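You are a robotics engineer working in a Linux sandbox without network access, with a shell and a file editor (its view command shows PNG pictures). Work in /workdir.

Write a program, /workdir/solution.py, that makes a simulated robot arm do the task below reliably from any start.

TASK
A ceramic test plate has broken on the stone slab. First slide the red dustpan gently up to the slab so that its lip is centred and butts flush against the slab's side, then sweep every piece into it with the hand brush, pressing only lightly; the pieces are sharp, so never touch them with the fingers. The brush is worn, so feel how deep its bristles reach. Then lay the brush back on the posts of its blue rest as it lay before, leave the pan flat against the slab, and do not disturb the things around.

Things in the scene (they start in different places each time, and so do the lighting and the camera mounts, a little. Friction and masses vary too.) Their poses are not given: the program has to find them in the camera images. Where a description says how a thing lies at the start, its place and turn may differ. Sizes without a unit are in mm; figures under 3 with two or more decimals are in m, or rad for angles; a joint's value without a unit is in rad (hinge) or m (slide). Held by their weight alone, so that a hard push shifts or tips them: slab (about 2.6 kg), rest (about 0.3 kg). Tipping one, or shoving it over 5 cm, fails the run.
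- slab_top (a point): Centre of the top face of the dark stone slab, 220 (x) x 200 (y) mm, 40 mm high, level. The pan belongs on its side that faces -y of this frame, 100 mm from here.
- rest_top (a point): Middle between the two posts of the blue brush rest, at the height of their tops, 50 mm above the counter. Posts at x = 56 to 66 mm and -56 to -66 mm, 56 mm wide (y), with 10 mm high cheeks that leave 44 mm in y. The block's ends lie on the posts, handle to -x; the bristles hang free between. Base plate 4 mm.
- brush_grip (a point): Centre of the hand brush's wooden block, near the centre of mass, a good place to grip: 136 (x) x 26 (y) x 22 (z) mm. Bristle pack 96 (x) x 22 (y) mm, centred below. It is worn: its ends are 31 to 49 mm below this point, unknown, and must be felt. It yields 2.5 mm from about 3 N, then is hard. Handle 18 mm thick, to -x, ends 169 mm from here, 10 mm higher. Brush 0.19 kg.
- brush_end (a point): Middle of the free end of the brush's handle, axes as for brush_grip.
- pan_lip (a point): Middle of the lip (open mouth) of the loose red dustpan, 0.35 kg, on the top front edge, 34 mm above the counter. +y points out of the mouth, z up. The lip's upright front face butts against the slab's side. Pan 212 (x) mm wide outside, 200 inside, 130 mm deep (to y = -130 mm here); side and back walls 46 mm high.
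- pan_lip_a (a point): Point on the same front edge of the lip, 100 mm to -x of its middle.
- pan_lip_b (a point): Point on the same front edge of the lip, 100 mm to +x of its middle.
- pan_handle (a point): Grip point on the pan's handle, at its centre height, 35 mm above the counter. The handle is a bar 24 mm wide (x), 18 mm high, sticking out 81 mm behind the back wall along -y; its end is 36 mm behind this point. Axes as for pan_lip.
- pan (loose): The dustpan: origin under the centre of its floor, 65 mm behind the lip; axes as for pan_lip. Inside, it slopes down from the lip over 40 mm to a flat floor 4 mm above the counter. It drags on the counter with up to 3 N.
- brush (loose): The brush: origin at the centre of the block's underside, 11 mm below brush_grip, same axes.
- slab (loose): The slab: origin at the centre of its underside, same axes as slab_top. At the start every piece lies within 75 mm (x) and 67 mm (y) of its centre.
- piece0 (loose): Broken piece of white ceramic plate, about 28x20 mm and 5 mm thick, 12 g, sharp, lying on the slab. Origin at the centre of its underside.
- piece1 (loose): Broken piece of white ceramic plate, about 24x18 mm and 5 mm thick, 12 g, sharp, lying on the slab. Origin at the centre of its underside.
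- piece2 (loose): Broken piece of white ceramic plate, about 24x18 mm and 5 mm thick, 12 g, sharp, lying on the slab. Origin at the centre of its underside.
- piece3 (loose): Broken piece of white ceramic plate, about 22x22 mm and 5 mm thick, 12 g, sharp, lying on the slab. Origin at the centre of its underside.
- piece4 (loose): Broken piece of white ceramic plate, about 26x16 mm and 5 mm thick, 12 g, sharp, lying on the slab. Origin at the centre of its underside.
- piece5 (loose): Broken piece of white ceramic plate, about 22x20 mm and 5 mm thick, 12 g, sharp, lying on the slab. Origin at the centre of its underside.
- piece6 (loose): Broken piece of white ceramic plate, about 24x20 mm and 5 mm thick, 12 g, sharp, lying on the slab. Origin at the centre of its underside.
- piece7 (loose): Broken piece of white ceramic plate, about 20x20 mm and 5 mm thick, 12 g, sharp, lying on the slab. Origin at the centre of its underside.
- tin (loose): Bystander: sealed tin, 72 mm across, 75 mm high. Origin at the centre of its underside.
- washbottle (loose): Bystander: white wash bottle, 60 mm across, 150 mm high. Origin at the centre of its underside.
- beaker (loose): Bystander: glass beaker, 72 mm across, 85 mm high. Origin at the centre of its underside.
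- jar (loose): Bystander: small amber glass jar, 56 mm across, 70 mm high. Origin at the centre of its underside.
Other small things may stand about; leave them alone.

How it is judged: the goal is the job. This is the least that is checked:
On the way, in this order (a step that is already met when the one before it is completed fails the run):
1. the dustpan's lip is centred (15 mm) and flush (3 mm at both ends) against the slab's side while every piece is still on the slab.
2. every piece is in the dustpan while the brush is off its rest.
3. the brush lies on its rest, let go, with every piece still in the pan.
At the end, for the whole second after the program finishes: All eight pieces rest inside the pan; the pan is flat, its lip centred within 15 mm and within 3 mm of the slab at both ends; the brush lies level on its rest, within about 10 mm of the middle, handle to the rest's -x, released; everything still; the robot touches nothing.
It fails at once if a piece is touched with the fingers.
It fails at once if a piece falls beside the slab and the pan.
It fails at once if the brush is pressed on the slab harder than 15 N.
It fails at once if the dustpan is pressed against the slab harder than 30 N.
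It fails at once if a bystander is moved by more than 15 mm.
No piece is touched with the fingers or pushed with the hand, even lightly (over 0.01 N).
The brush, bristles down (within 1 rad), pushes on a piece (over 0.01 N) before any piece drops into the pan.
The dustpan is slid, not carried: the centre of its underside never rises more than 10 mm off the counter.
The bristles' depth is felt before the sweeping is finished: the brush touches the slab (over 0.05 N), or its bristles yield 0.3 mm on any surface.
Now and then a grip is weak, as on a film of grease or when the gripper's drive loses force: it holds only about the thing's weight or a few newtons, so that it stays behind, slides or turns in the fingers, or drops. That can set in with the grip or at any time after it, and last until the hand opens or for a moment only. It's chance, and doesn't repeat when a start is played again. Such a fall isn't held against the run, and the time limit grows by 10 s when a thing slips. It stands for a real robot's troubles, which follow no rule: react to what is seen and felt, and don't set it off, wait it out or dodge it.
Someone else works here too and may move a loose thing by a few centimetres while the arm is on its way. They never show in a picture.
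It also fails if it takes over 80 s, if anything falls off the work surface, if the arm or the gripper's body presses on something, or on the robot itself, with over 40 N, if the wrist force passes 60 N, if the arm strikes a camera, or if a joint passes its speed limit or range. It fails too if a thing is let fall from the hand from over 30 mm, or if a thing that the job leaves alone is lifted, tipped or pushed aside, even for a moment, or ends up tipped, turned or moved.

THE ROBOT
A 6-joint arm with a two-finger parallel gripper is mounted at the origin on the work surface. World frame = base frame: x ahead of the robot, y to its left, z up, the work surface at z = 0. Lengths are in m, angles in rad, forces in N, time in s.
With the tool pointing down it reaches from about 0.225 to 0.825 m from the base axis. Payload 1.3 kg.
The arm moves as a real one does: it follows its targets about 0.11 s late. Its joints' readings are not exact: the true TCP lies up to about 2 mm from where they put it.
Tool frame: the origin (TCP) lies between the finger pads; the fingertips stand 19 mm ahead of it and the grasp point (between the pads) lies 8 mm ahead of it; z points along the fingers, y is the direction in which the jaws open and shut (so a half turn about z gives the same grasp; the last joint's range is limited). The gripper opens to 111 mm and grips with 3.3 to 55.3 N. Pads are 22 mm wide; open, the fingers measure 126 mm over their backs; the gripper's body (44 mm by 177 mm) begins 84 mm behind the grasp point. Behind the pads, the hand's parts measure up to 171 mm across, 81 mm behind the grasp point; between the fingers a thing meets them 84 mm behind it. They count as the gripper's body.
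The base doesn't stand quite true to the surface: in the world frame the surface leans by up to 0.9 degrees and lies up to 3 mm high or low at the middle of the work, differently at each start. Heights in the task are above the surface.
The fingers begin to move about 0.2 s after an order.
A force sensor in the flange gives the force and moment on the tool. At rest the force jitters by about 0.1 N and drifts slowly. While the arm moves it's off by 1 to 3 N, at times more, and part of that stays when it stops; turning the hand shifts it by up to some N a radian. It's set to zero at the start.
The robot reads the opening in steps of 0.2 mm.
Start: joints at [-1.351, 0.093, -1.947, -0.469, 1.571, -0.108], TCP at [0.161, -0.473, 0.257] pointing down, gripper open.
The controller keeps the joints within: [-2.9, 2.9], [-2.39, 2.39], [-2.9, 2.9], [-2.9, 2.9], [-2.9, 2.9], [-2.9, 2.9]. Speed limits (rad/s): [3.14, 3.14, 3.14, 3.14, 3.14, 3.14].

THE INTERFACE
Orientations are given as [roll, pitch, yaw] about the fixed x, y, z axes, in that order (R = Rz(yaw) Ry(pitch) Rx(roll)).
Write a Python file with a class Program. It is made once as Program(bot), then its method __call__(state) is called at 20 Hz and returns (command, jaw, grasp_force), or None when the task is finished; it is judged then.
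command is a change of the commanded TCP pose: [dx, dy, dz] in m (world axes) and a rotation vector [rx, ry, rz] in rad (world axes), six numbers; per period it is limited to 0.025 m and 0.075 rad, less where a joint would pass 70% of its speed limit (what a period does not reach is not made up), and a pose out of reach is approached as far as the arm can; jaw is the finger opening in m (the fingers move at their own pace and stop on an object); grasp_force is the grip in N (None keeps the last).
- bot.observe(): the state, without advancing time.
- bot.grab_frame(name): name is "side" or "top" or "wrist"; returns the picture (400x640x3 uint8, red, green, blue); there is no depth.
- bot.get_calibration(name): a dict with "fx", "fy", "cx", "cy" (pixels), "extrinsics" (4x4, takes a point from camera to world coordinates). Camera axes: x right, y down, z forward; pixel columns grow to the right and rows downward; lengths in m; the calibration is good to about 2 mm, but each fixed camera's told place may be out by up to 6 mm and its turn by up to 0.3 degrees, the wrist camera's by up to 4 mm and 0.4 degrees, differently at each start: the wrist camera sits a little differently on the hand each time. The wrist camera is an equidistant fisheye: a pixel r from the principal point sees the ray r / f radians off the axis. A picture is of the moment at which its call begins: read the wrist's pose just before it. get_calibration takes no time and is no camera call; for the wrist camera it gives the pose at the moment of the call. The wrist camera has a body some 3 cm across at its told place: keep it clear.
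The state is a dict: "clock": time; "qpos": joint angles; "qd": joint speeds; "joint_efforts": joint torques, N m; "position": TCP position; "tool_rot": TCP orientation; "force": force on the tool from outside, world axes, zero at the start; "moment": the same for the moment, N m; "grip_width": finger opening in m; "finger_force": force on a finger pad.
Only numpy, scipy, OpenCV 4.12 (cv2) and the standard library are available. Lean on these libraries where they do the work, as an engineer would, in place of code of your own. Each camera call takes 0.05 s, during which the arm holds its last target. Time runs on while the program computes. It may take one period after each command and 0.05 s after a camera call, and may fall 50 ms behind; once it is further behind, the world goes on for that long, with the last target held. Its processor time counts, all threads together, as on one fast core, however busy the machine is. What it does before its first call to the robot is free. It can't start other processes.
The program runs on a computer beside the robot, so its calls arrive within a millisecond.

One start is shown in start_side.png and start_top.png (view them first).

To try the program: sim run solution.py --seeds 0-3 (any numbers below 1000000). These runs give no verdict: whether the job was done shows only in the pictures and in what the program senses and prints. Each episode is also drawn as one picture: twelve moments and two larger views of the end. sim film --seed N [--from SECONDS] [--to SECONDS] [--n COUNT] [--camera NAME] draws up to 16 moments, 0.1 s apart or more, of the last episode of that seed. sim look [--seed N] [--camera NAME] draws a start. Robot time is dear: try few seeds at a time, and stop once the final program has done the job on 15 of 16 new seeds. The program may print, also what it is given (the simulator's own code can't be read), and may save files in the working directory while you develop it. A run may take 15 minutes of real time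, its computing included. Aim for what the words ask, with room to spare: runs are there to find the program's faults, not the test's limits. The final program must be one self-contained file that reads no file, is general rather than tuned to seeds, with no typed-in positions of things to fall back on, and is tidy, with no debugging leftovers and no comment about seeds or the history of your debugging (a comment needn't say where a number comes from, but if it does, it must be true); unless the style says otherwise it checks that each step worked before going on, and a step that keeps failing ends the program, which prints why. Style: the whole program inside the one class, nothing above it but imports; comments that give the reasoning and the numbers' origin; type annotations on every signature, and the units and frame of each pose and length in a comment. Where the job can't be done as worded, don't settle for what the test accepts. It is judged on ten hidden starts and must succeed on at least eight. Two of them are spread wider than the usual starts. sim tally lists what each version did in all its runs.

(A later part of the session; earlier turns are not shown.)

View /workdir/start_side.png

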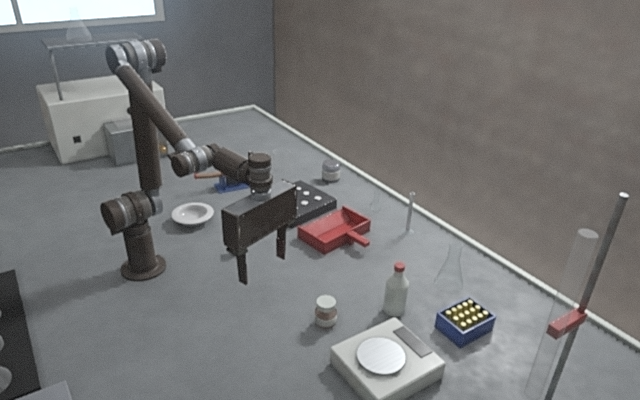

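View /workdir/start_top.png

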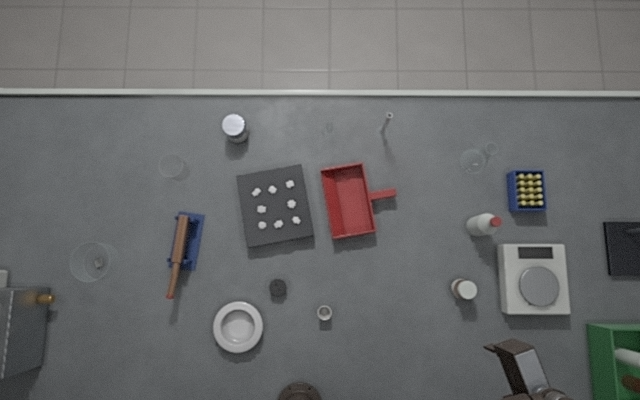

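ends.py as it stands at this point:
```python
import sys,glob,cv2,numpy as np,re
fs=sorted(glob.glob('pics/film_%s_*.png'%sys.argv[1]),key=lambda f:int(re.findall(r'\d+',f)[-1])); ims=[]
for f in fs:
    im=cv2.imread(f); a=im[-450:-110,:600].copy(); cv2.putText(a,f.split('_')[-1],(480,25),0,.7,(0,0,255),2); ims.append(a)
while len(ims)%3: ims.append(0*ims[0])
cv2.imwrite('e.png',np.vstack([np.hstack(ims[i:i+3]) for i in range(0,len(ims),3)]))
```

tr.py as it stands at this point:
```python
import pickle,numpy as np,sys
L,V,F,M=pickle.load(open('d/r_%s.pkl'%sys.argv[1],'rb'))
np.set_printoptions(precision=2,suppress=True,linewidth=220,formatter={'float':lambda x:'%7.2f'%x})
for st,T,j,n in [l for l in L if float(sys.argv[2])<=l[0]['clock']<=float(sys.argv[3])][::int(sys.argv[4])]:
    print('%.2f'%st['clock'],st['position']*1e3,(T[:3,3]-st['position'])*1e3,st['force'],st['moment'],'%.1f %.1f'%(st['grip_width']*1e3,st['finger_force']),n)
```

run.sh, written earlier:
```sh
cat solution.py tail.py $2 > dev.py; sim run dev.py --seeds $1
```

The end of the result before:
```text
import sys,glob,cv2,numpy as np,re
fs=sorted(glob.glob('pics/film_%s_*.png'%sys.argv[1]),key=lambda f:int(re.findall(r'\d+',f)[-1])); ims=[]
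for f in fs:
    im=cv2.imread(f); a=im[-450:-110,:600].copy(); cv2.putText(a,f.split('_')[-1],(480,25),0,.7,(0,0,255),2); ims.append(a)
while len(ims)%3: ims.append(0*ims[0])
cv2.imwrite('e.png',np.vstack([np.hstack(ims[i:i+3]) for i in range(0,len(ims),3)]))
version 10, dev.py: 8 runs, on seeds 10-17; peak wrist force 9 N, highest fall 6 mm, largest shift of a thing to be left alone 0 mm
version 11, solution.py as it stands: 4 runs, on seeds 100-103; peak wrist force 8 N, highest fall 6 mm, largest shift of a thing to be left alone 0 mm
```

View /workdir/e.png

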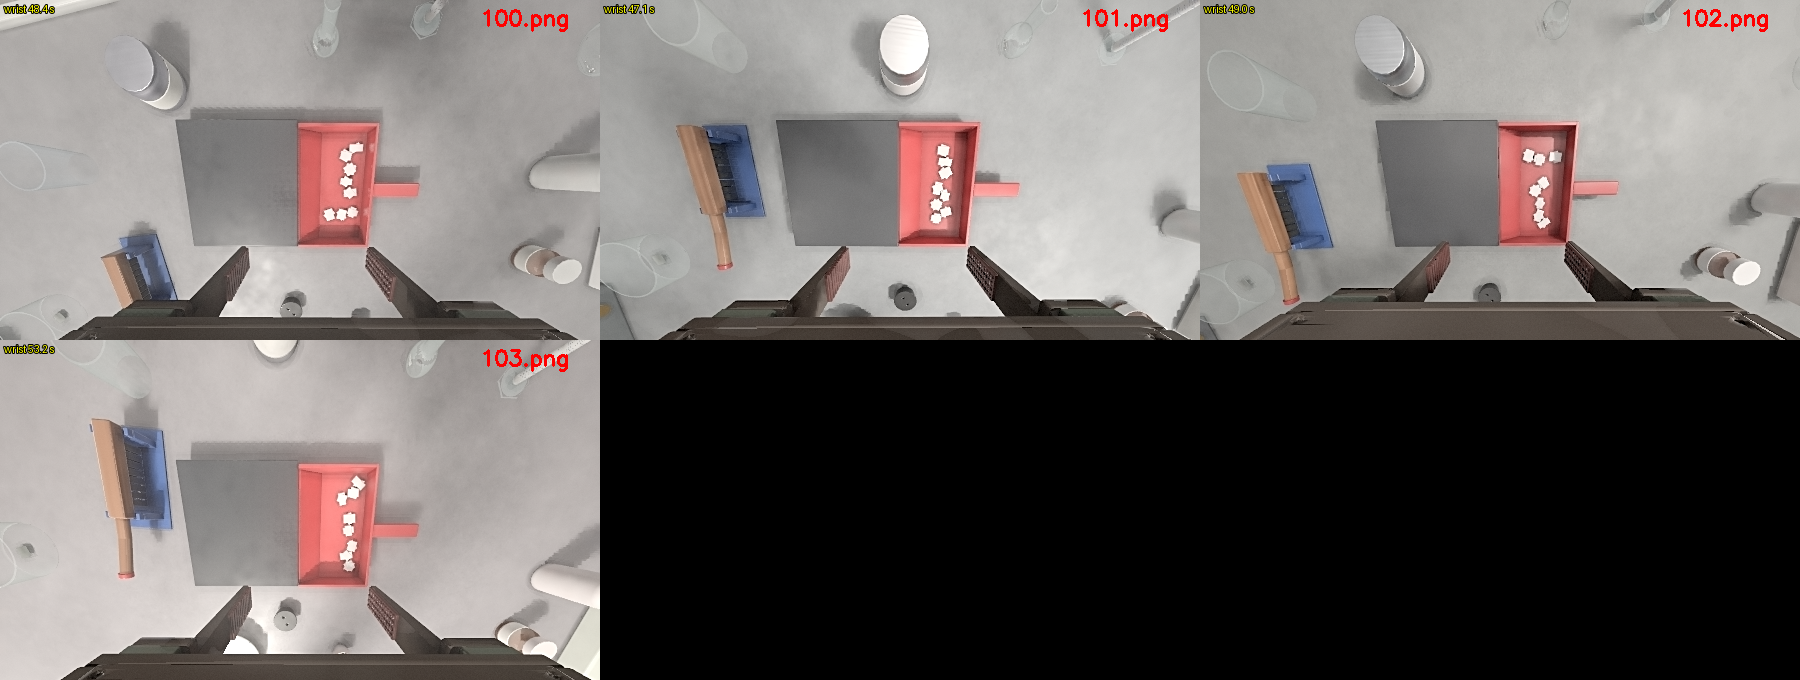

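```bash
cd /workdir && sim run solution.py --seeds 104-109 | tee o.txt; n=$(grep -o 'film_[0-9]*' o.txt | head -1 | cut -d_ -f2); python3 ends.py $n; sim tally | tail -1
```

View /workdir/e.png

```text
seed 104: ran (49.31 s, 0.66 s of it while the program computed)
  peaks (forces smoothed over 0.04 s; joint_speed as a share of its limit): {'wrist_N': 8.01, 'joint_speed': 0.43}
  printed:
     13.6 s  the lip is -1.0 mm off centre and -1.5 mm from the slab
     24.2 s  the bristles reach 40.3 mm deep; sweeping at x = -26 mm
     31.9 s  the bristles reach 39.6 mm deep; sweeping at x = +30 mm
     45.7 s  the brush lies 1.9 mm from the middle of its rest
     48.0 s  the lip is -1.7 mm off centre and -0.9 mm from the slab
     48.0 s  done: the slab is clear and 2969 mm^2 of ceramic lie in the pan
seed 105: ran (46.86 s, 0.41 s of it while the program computed)
  peaks (forces smoothed over 0.04 s; joint_speed as a share of its limit): {'wrist_N': 8.61, 'joint_speed': 0.39}
  printed:
     13.8 s  the lip is -3.8 mm off centre and 0.1 mm from the slab
     23.1 s  the bristles reach 39.1 mm deep; sweeping at x = -28 mm
     30.7 s  the bristles reach 38.9 mm deep; sweeping at x = +29 mm
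     43.8 s  the brush lies 2.3 mm from the middle of its rest
     45.5 s  the lip is -3.1 mm off centre and -0.5 mm from the slab
     45.5 s  done: the slab is clear and 2517 mm^2 of ceramic lie in the pan
seed 106: ran (6.37 s, 1.02 s of it while the program computed)
  peaks (forces smoothed over 0.04 s; joint_speed as a share of its limit): {'wrist_N': 2.87, 'joint_speed': 0.42}
  printed:
      5.0 s  giving up: the pan can't be made out in the wrist picture
seed 107: ran (49.98 s, 0.53 s of it while the program computed)
  peaks (forces smoothed over 0.04 s; joint_speed as a share of its limit): {'wrist_N': 5.3, 'joint_speed': 0.4}
  printed:
     13.8 s  the lip is -0.9 mm off centre and -0.7 mm from the slab
     24.9 s  the bristles reach 41.4 mm deep; sweeping at x = +28 mm
     32.4 s  the bristles reach 41.8 mm deep; sweeping at x = -34 mm
     46.3 s  the brush lies 2.1 mm from the middle of its rest
     48.6 s  the lip is -1.4 mm off centre and -0.7 mm from the slab
     48.6 s  done: the slab is clear and 2912 mm^2 of ceramic lie in the pan
seed 108: ran (44.88 s, 0.88 s of it while the program computed)
  peaks (forces smoothed over 0.04 s; joint_speed as a share of its limit): {'wrist_N': 7.73, 'joint_speed': 0.37}
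  printed:
     14.2 s  the lip is -1.1 mm off centre and -0.4 mm from the slab
     23.0 s  the bristles reach 42.0 mm deep; sweeping at x = +27 mm
     30.6 s  the bristles reach 40.6 mm deep; sweeping at x = -35 mm
     42.0 s  the brush lies 1.4 mm from the middle of its rest
     43.5 s  the lip is -0.9 mm off centre and -0.4 mm from the slab
     43.5 s  done: the slab is clear and 2750 mm^2 of ceramic lie in the pan
seed 109: ran (48.75 s, 0.5 s of it while the program computed)
  peaks (forces smoothed over 0.04 s; joint_speed as a share of its limit): {'wrist_N': 7.51, 'joint_speed': 0.4}
  printed:
     14.9 s  the lip is -1.2 mm off centre and -0.8 mm from the slab
     24.7 s  the bristles reach 33.0 mm deep; sweeping at x = -26 mm
     32.1 s  the bristles reach 33.6 mm deep; sweeping at x = +28 mm
     41.1 s  the brush has missed the middle of its rest; aiming again
     43.8 s  the brush has missed the middle of its rest; aiming again
     46.5 s  the brush has missed the middle of its rest; aiming again
     47.4 s  giving up: the brush won't go between the posts of its rest
seed 104 drawn, picture: /workdir/pics/film_53_104.png
seed 105 drawn, picture: /workdir/pics/film_53_105.png
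seed 106 drawn, picture: /workdir/pics/film_53_106.png
seed 107 drawn, picture: /workdir/pics/film_53_107.png
seed 108 drawn, picture: /workdir/pics/film_53_108.png
seed 109 drawn, picture: /workdir/pics/film_53_109.png
6 run
version 11, solution.py as it stands: 10 runs, on seeds 100-109; peak wrist force 9 N, highest fall 6 mm, largest shift of a thing to be left alone 0 mm
```

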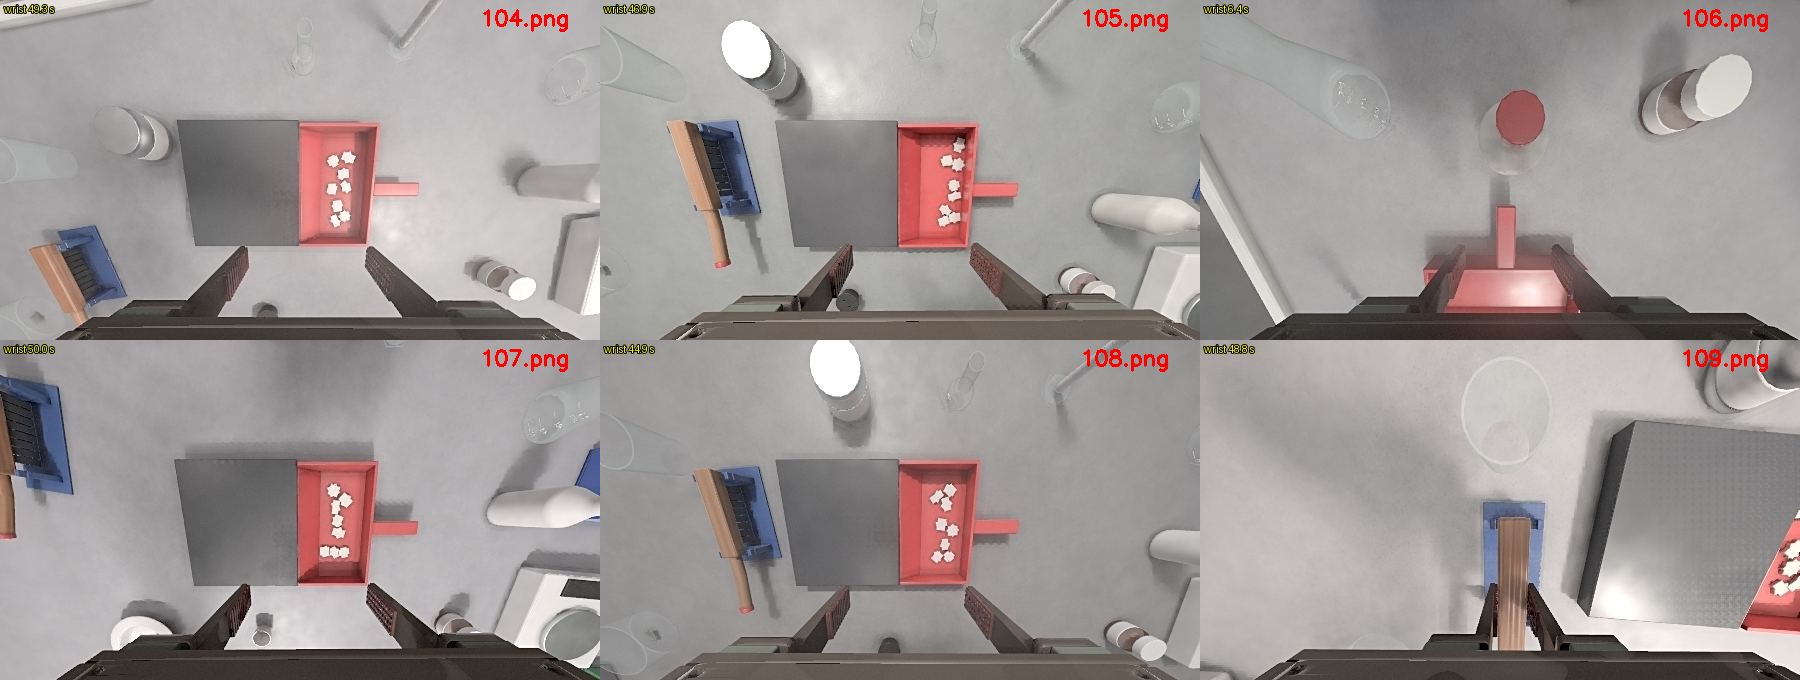

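```bash
cd /workdir && cat run.sh tail.py show.py; ls -t d | head -3; sh run.sh 106,109; ls -t d | head -3
```

```text
cat solution.py tail.py $2 > dev.py; sim run dev.py --seeds $1

import pickle, traceback, time
np.set_printoptions(precision=2,suppress=True)
Base=Program
class Program(Base):
    def __init__(s,bot):
        super().__init__(bot); s.L=[]; s.V=[]; s.F=[]; s.M=[]
    def look(s,camera='wrist'):
        v=super().look(camera); s.V.append((s.state['clock'],{k:v[k] for k in ('image','camera','f','c','fisheye','tool','blockers')},dict(s.things),s.held)); v['id']=len(s.V)-1; return v
    def fit(s,view,name,start,freedom,*a):
        r=super().fit(view,name,start,freedom,*a); s.F.append((view['id'],name,start.copy(),r[0].copy(),r[1],freedom)); return r
    def map_pieces(s,view):
        super().map_pieces(view); s.M.append((view['id'],s.pieces.copy(),s.things['slab']))
    def __call__(s,st):
        try: r=super().__call__(st)
        except Exception: traceback.print_exc(); print(traceback.format_exc()); r=None
        g=s.steps; names=[]
        while g is not None and g.gi_frame is not None: names.append(g.gi_code.co_name); g=g.gi_yieldfrom
        s.L.append((st,s.target.copy(),s.jaw,'/'.join(names[1:-1])))
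        if r is None or (st['clock']>78 and len(s.L)%20==0):
            n='d/r_%d.pkl'%int(abs(s.V[0][1]['camera'][1,3])*1e6); pickle.dump((s.L,s.V,s.F,s.M),open(n,'wb')); print(n)
        return r
import pickle,cv2,numpy as np,sys
from solution import Program
P=Program(None)
L,V,F,M=pickle.load(open('d/r_%s.pkl'%sys.argv[1],'rb'))
ids=[int(a) for a in sys.argv[2:]] or range(len(V))
np.set_printoptions(precision=1,suppress=True,linewidth=200)
ims=[]
for i in ids:
    t,v,th,held=V[i]; im=v['image'][...,::-1].copy(); last={}
    for f in F:
        if f[0]==i:
            print(i,round(t,1),f[1],f[3][:3,3]*1e3,np.degrees(P.turn_between(np.eye(4),f[3])).round(2).tolist(),round(f[4],2))
            if f[1] not in last or f[4]>=last[f[1]][4]-.05: last[f[1]]=f
    for n,f in last.items():
        pts=P.apply(f[3],P.outline(v,n,f[3])[0]); pts=pts[P.visible(v,n,pts)]
        for u in P.project(v,pts): cv2.circle(im,(int(u[0]+.5),int(u[1]+.5)),0,(0,255,0),-1)
    for m in M:
        if m[0]==i: im[:97,:107]=cv2.resize(m[1].astype(np.uint8)*255,(107,97))[...,None]
    cv2.putText(im,'%d t=%.1f'%(i,t),(500,20),0,.6,(0,255,255),2); ims.append(im)
while len(ims)%3: ims.append(0*im)
cv2.imwrite('m.png',np.vstack([np.hstack(ims[i:i+3]) for i in range(0,len(ims),3)]))
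r_60523.pkl
r_52971.pkl
r_64313.pkl
seed 106: ran (5.94 s, 0.59 s of it while the program computed)
  peaks (forces smoothed over 0.04 s; joint_speed as a share of its limit): {'wrist_N': 2.87, 'joint_speed': 0.42}
  printed:
      4.6 s  giving up: the pan can't be made out in the wrist picture
    d/r_81962.pkl
seed 109: ran (48.98 s, 0.57 s of it while the program computed)
  peaks (forces smoothed over 0.04 s; joint_speed as a share of its limit): {'wrist_N': 7.09, 'joint_speed': 0.4}
  printed:
     15.0 s  the lip is -1.2 mm off centre and -0.9 mm from the slab
     25.1 s  the bristles reach 28.5 mm deep; sweeping at x = -27 mm
     32.7 s  the bristles reach 28.8 mm deep; sweeping at x = +29 mm
     41.6 s  the brush has missed the middle of its rest; aiming again
     44.2 s  the brush has missed the middle of its rest; aiming again
     46.7 s  the brush has missed the middle of its rest; aiming again
     47.6 s  giving up: the brush won't go between the posts of its rest
    d/r_21033.pkl
seed 106 drawn, picture: /workdir/pics/film_55_106.png
seed 109 drawn, picture: /workdir/pics/film_55_109.png
2 run
r_21033.pkl
r_81962.pkl
r_60523.pkl
```

```bash
cd /workdir && python3 show.py 81962; cp m.png m1.png; python3 show.py 21033; python3 tr.py 21033 38 43 2
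```

View /workdir/m1.png

View /workdir/m.png

```text
0 0.0 slab [560.3   5.   40. ] [0.0, 0.0, -1.31] 0.91
0 0.0 pan [ 598.3 -182.    34. ] [0.0, 0.0, -10.29] 0.99
0 0.0 brush [510.3 281.6  61. ] [0.0, 0.0, -9.3] 0.78
1 3.1 slab [559.8   9.6  41.2] [0.0, 0.0, -0.7] 0.95
1 3.1 pan [ 594.3 -176.6   32.9] [0.0, 0.0, -9.75] 1.0
2 4.5 pan [ 597.  -174.1   32.9] [0.0, 0.0, -10.3] 0.39
2 4.5 pan [ 597.4 -174.1   32.9] [0.0, 0.0, -10.42] 0.41
2 4.5 pan [ 501.1 -213.3   32.9] [0.0, 0.0, -13.08] 0.12
3 4.5 pan [ 594.9 -173.7   32.9] [0.0, 0.0, -9.66] 0.38
3 4.5 pan [ 594.8 -173.5   32.9] [0.0, 0.0, -9.61] 0.38
3 4.5 pan [ 501.3 -228.3   32.9] [0.0, 0.0, -14.53] 0.12
4 4.6 pan [ 595.  -173.7   32.9] [0.0, 0.0, -9.71] 0.39
4 4.6 pan [ 595.9 -173.9   32.9] [0.0, 0.0, -9.99] 0.42
4 4.6 pan [ 501.4 -228.    32.9] [0.0, 0.0, -14.71] 0.12
0 0.0 slab [623.6 171.   40. ] [0.0, 0.0, -3.97] 0.88
0 0.0 pan [618.6 -10.8  34. ] [0.0, 0.0, -3.73] 0.99
0 0.0 brush [576.3 372.8  61. ] [0.0, 0.0, 2.98] 0.89
1 3.6 slab [619.  179.2  42.1] [0.0, 0.0, -4.19] 0.95
1 3.6 pan [611.6  -2.5  37.5] [0.0, 0.0, -4.05] 1.0
2 5.0 pan [612.7  -1.8  37.5] [0.0, 0.0, -3.79] 0.92
2 5.0 pan [612.7  -1.8  37.5] [0.0, 0.0, -3.79] 0.92
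3 6.4 pan [614.1  -1.5  37.5] [0.0, 0.0, -4.05] 0.88
3 6.4 pan [614.1  -1.5  37.5] [0.0, 0.0, -4.05] 0.88
4 7.8 pan [610.5  -0.3  37.6] [0.06, -0.01, -4.08] 0.54
5 9.5 pan [609.7  72.4  36.9] [-0.02, 0.23, -4.07] 0.86
6 15.0 slab [624.1 174.   41.8] [0.0, 0.0, -4.12] 0.98
6 15.0 pan [615.8  75.9  36. ] [0.0, 0.0, -4.51] 0.98
7 16.6 brush [578.  378.8  59.7] [0.0, 0.0, 1.54] 0.93
7 16.6 rest [578.  380.   46.9] [0.0, 0.0, 0.04] 0.97
8 18.1 brush [577.9 379.5  57.9] [0.0, 0.0, 1.49] 0.98
9 19.3 brush [578.1 379.2  57.9] [0.0, 0.0, -0.58] 0.68
9 19.3 brush [578.1 379.4  57.9] [0.0, 0.0, -0.56] 0.7
9 19.3 brush [578.1 379.2  57.9] [0.0, 0.0, -0.32] 0.72
9 19.3 brush [577.6 378.9  50.4] [0.27, -6.02, 0.56] 0.86
10 20.4 brush [577.8 377.3 105.9] [0.03, -6.89, 0.67] 0.89
11 22.0 brush [610.3 260.6  94.2] [-0.15, -5.13, -4.27] 0.9
11 22.0 slab [623.1 175.8  41.8] [0.0, 0.0, -3.71] 0.96
11 22.0 pan [614.6  74.8  36. ] [0.0, 0.0, -4.44] 0.98
13 30.5 brush [608.2 262.2  75.5] [-0.17, -3.6, -3.83] 0.92
13 30.5 slab [623.  176.1  41.8] [0.0, 0.0, -3.87] 0.96
13 30.5 pan [614.5  75.8  36. ] [0.0, 0.0, -4.29] 1.0
15 38.4 brush [609.  262.6  75. ] [-0.25, -4.04, -4.04] 0.95
15 38.4 slab [623.  176.2  41.8] [0.0, 0.0, -3.72] 0.99
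15 38.4 pan [614.6  76.1  36. ] [0.0, 0.0, -4.3] 1.0
16 39.1 brush [607.1 263.2  88.8] [-0.21, -4.8, -3.91] 0.91
17 40.3 brush [580.3 382.2  83.3] [-0.34, -5.54, -0.52] 0.93
17 40.3 rest [578.  380.3  46.9] [0.0, 0.0, 0.02] 1.0
18 41.6 rest [578.  380.5  46.9] [0.0, 0.0, -0.07] 0.98
19 42.5 brush [576.9 386.4  87.1] [-0.07, -3.33, -0.13] 0.89
20 42.9 brush [578.7 387.5  88.3] [0.17, -4.29, -0.41] 0.9
20 42.9 rest [577.9 380.4  46.9] [0.0, 0.0, -0.01] 0.99
21 44.2 rest [577.9 380.5  46.9] [0.0, 0.0, 0.0] 0.96
22 45.1 brush [576.8 386.4  87.3] [-0.07, -3.52, -0.26] 0.86
23 45.5 brush [578.7 387.4  88.2] [0.18, -4.14, -0.22] 0.91
23 45.5 rest [577.9 380.4  46.9] [0.0, 0.0, -0.05] 0.98
24 46.7 rest [578.  380.5  46.9] [0.0, 0.0, -0.02] 0.98
25 47.6 brush [576.8 386.4  87.1] [-0.07, -3.16, -0.29] 0.87
38.02 [ 620.88  263.76   86.11] [ -13.43   -3.42    4.85] [   1.51   -1.85   -2.02] [   0.01    0.02   -0.08] 25.9 45.0 sweep/reach/glide
38.12 [ 612.22  264.76   86.25] [  -5.91   -4.34    4.70] [   0.35   -1.59   -1.82] [   0.00    0.01   -0.08] 25.9 45.0 sweep/reach/glide
38.23 [ 608.50  265.85   87.86] [  -2.20   -5.43    3.10] [   0.55   -2.20   -1.62] [  -0.01    0.01   -0.07] 25.9 45.0 sweep/reach/wait
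38.33 [ 607.67  266.36   89.39] [  -1.37   -5.94    1.57] [   1.03   -2.27   -1.36] [  -0.03   -0.03   -0.07] 25.9 45.0 sweep/reach/wait
38.48 [ 607.04  266.93   90.37] [  -0.74   -6.50    1.74] [   0.79   -1.93   -1.93] [   0.00   -0.02   -0.08] 25.9 45.0 return_brush/lift_brush/reach/glide
38.58 [ 606.84  267.20   91.09] [  -0.53   -6.77    5.82] [   1.05   -1.76   -1.97] [  -0.01   -0.03   -0.06] 25.9 45.0 return_brush/lift_brush/reach/glide
38.67 [ 606.55  267.36   94.33] [  -0.24   -6.94    8.48] [   0.63   -2.80   -1.91] [  -0.02   -0.02   -0.07] 25.9 45.0 return_brush/lift_brush/reach/glide
38.77 [ 604.73  266.87   98.24] [   1.58   -6.45    7.54] [   0.80   -1.96   -1.51] [  -0.02   -0.03   -0.06] 25.9 45.0 return_brush/lift_brush/reach/glide
38.88 [ 604.25  266.85  102.17] [   2.05   -6.43    3.78] [   0.88   -1.74   -1.50] [   0.00   -0.02   -0.06] 25.9 45.0 return_brush/lift_brush/reach/wait
38.98 [ 605.25  267.20  104.77] [   1.06   -6.78    1.19] [   0.76   -2.00   -1.34] [  -0.02   -0.04   -0.07] 25.9 45.0 return_brush/lift_brush/reach/wait
39.08 [ 605.46  267.27  104.99] [   0.81   -6.71    0.96] [   0.45   -2.17   -2.12] [  -0.02   -0.01   -0.06] 25.9 45.0 return_brush/reach/glide
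39.23 [ 606.08  267.49  105.66] [  -0.59   -3.80    0.16] [   0.70   -2.02   -2.11] [  -0.01   -0.04   -0.07] 25.9 45.0 return_brush/reach/glide
39.33 [ 606.11  268.56  106.09] [  -2.97    4.55   -0.64] [   1.18   -2.93   -2.48] [  -0.07   -0.01   -0.09] 25.9 45.0 return_brush/reach/glide
39.42 [ 605.02  274.86  107.69] [  -5.92   14.38   -2.88] [   0.56   -2.64   -2.62] [  -0.09   -0.03   -0.06] 25.9 45.0 return_brush/reach/glide
39.52 [ 602.55  288.61  110.82] [  -8.70   21.67   -6.85] [   1.96   -3.49   -1.27] [  -0.08   -0.01   -0.09] 25.9 45.0 return_brush/reach/glide
39.62 [ 597.77  308.28  110.01] [  -9.62   24.83   -6.95] [   0.74   -1.96   -2.15] [  -0.05   -0.04   -0.06] 25.9 45.0 return_brush/reach/glide
39.73 [ 590.94  330.73  107.39] [  -8.04   23.42   -5.17] [   1.28   -3.02   -1.55] [  -0.02   -0.00   -0.09] 25.9 45.0 return_brush/reach/glide
39.83 [ 585.19  353.47  106.82] [  -6.32   16.81   -5.24] [   1.95   -1.63   -1.82] [   0.02   -0.01   -0.07] 25.9 45.0 return_brush/reach/glide
39.92 [ 579.51  373.42  105.62] [  -3.00    6.28   -4.42] [   1.48   -1.34   -1.62] [   0.02   -0.04   -0.06] 25.9 45.0 return_brush/reach/glide
40.02 [ 573.02  390.00  103.57] [   2.70   -7.18   -2.49] [   0.23   -1.60   -2.32] [   0.00   -0.01   -0.07] 25.9 45.0 return_brush/reach/glide
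40.12 [ 572.48  393.96  102.22] [   3.22  -10.99   -1.14] [   0.04   -2.03   -1.35] [   0.00    0.02   -0.06] 25.9 45.0 return_brush/reach/wait
40.23 [ 576.16  389.48  101.62] [  -0.47   -6.52   -0.55] [   0.68   -2.23   -1.66] [  -0.02   -0.01   -0.07] 25.9 45.0 return_brush/reach/wait
40.33 [ 578.60  385.97  101.35] [  -2.93   -2.82   -0.28] [   2.38   -3.39   -1.75] [  -0.25   -0.15   -0.06] 25.9 45.0 return_brush/glide
40.48 [ 575.72  390.40  101.14] [  -0.08   -7.06   -0.10] [   1.09   -2.04   -1.75] [  -0.01   -0.02   -0.06] 25.9 45.0 return_brush/reach/glide
40.58 [ 575.48  390.65  100.85] [   0.16   -7.32   -0.72] [   1.28   -2.25   -2.12] [  -0.01   -0.01   -0.08] 25.9 45.0 return_brush/reach/glide
40.67 [ 576.22  389.54  100.41] [  -0.57   -6.20   -2.95] [   0.83   -2.65   -1.71] [   0.00   -0.03   -0.08] 25.9 45.0 return_brush/reach/glide
40.77 [ 577.33  387.64   98.52] [  -1.68   -4.30   -5.44] [   0.55   -2.13   -1.98] [  -0.02   -0.00   -0.07] 25.9 45.0 return_brush/reach/glide
40.88 [ 578.38  388.59   96.16] [  -2.73   -5.26   -8.48] [   1.00   -2.34   -1.88] [  -0.02   -0.01   -0.07] 25.9 45.0 return_brush/reach/glide
40.98 [ 578.84  390.70   92.70] [  -3.20   -7.36  -10.41] [   0.25   -1.94   -1.49] [   0.01   -0.02   -0.07] 25.9 45.0 return_brush/reach/glide
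41.08 [ 579.11  390.19   87.28] [  -3.46   -6.85   -9.37] [   0.89   -2.00   -1.19] [   0.01   -0.04   -0.07] 25.9 45.0 return_brush/reach/glide
41.17 [ 577.69  389.81   80.76] [  -2.05   -6.48   -5.51] [   0.42   -2.06   -1.92] [  -0.00   -0.01   -0.05] 25.9 45.0 return_brush/reach/glide
41.27 [ 576.78  390.25   76.86] [  -1.13   -6.92   -2.52] [   0.92   -1.83   -1.57] [   0.00   -0.03   -0.08] 25.9 45.0 return_brush/reach/glide
41.38 [ 576.34  390.49   75.04] [  -0.70   -7.16   -0.74] [   0.80   -2.32   -1.66] [  -0.00   -0.03   -0.06] 25.9 45.0 return_brush/reach/wait
41.48 [ 576.16  390.64   74.66] [  -0.52   -7.30   -0.36] [   1.16   -2.08   -1.54] [   0.00   -0.03   -0.07] 25.9 45.0 return_brush/reach/wait
41.58 [ 576.08  390.69   74.62] [  -0.43   -7.36   -0.19] [   0.82   -2.01   -1.41] [  -0.00   -0.04   -0.06] 25.9 45.0 return_brush/lift_brush/reach/glide
41.73 [ 575.94  390.60   74.45] [  -0.29   -7.27    2.51] [   0.98   -2.08   -1.47] [   0.01   -0.02   -0.06] 25.9 45.0 return_brush/lift_brush/reach/glide
41.83 [ 575.97  390.62   74.50] [  -0.32   -7.29    9.02] [   0.88   -2.27   -1.33] [   0.01   -0.03   -0.06] 25.9 45.0 return_brush/lift_brush/reach/glide
41.92 [ 573.93  389.46   73.32] [   1.72   -6.13   19.08] [   1.30   -2.15   -2.05] [   0.02   -0.05   -0.08] 25.9 45.0 return_brush/lift_brush/reach/glide
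42.02 [ 571.94  388.36   78.20] [   3.70   -5.02   22.27] [   0.75   -2.31   -2.56] [  -0.03   -0.01   -0.06] 25.9 45.0 return_brush/lift_brush/reach/glide
42.12 [ 573.54  389.28   90.52] [   2.10   -5.94   14.53] [   0.43   -2.56   -1.56] [  -0.02   -0.03   -0.05] 25.9 45.0 return_brush/lift_brush/reach/glide
42.23 [ 575.17  390.23  100.70] [   0.48   -6.90    5.26] [   1.31   -1.70   -1.34] [  -0.03   -0.03   -0.07] 25.9 45.0 return_brush/lift_brush/reach/glide
42.33 [ 575.44  390.30  104.41] [   0.21   -6.96    1.55] [   1.04   -1.97   -1.39] [  -0.02   -0.02   -0.08] 25.9 45.0 return_brush/lift_brush/reach/wait
42.42 [ 575.12  390.19  104.55] [   0.52   -6.85    1.41] [   1.07   -2.00   -2.03] [  -0.01   -0.03   -0.08] 25.9 45.0 return_brush/lift_brush/reach/wait
42.58 [ 575.41  390.35  105.09] [   0.23   -6.93   -1.57] [   1.14   -2.16   -1.89] [  -0.01   -0.02   -0.08] 25.9 45.0 return_brush/reach/glide
42.67 [ 575.42  390.38  105.07] [   0.22   -6.88   -4.00] [   1.13   -2.11   -1.84] [   0.00   -0.02   -0.06] 25.9 45.0 return_brush/reach/glide
42.77 [ 576.30  390.93  105.87] [  -0.66   -7.42   -4.80] [   1.04   -1.82   -1.76] [  -0.02   -0.02   -0.06] 25.9 45.0 return_brush/reach/wait
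42.88 [ 576.92  391.22  106.44] [  -1.28   -7.72   -5.36] [   1.15   -2.15   -1.60] [  -0.01   -0.02   -0.08] 25.9 45.0 return_brush/reach/wait
```

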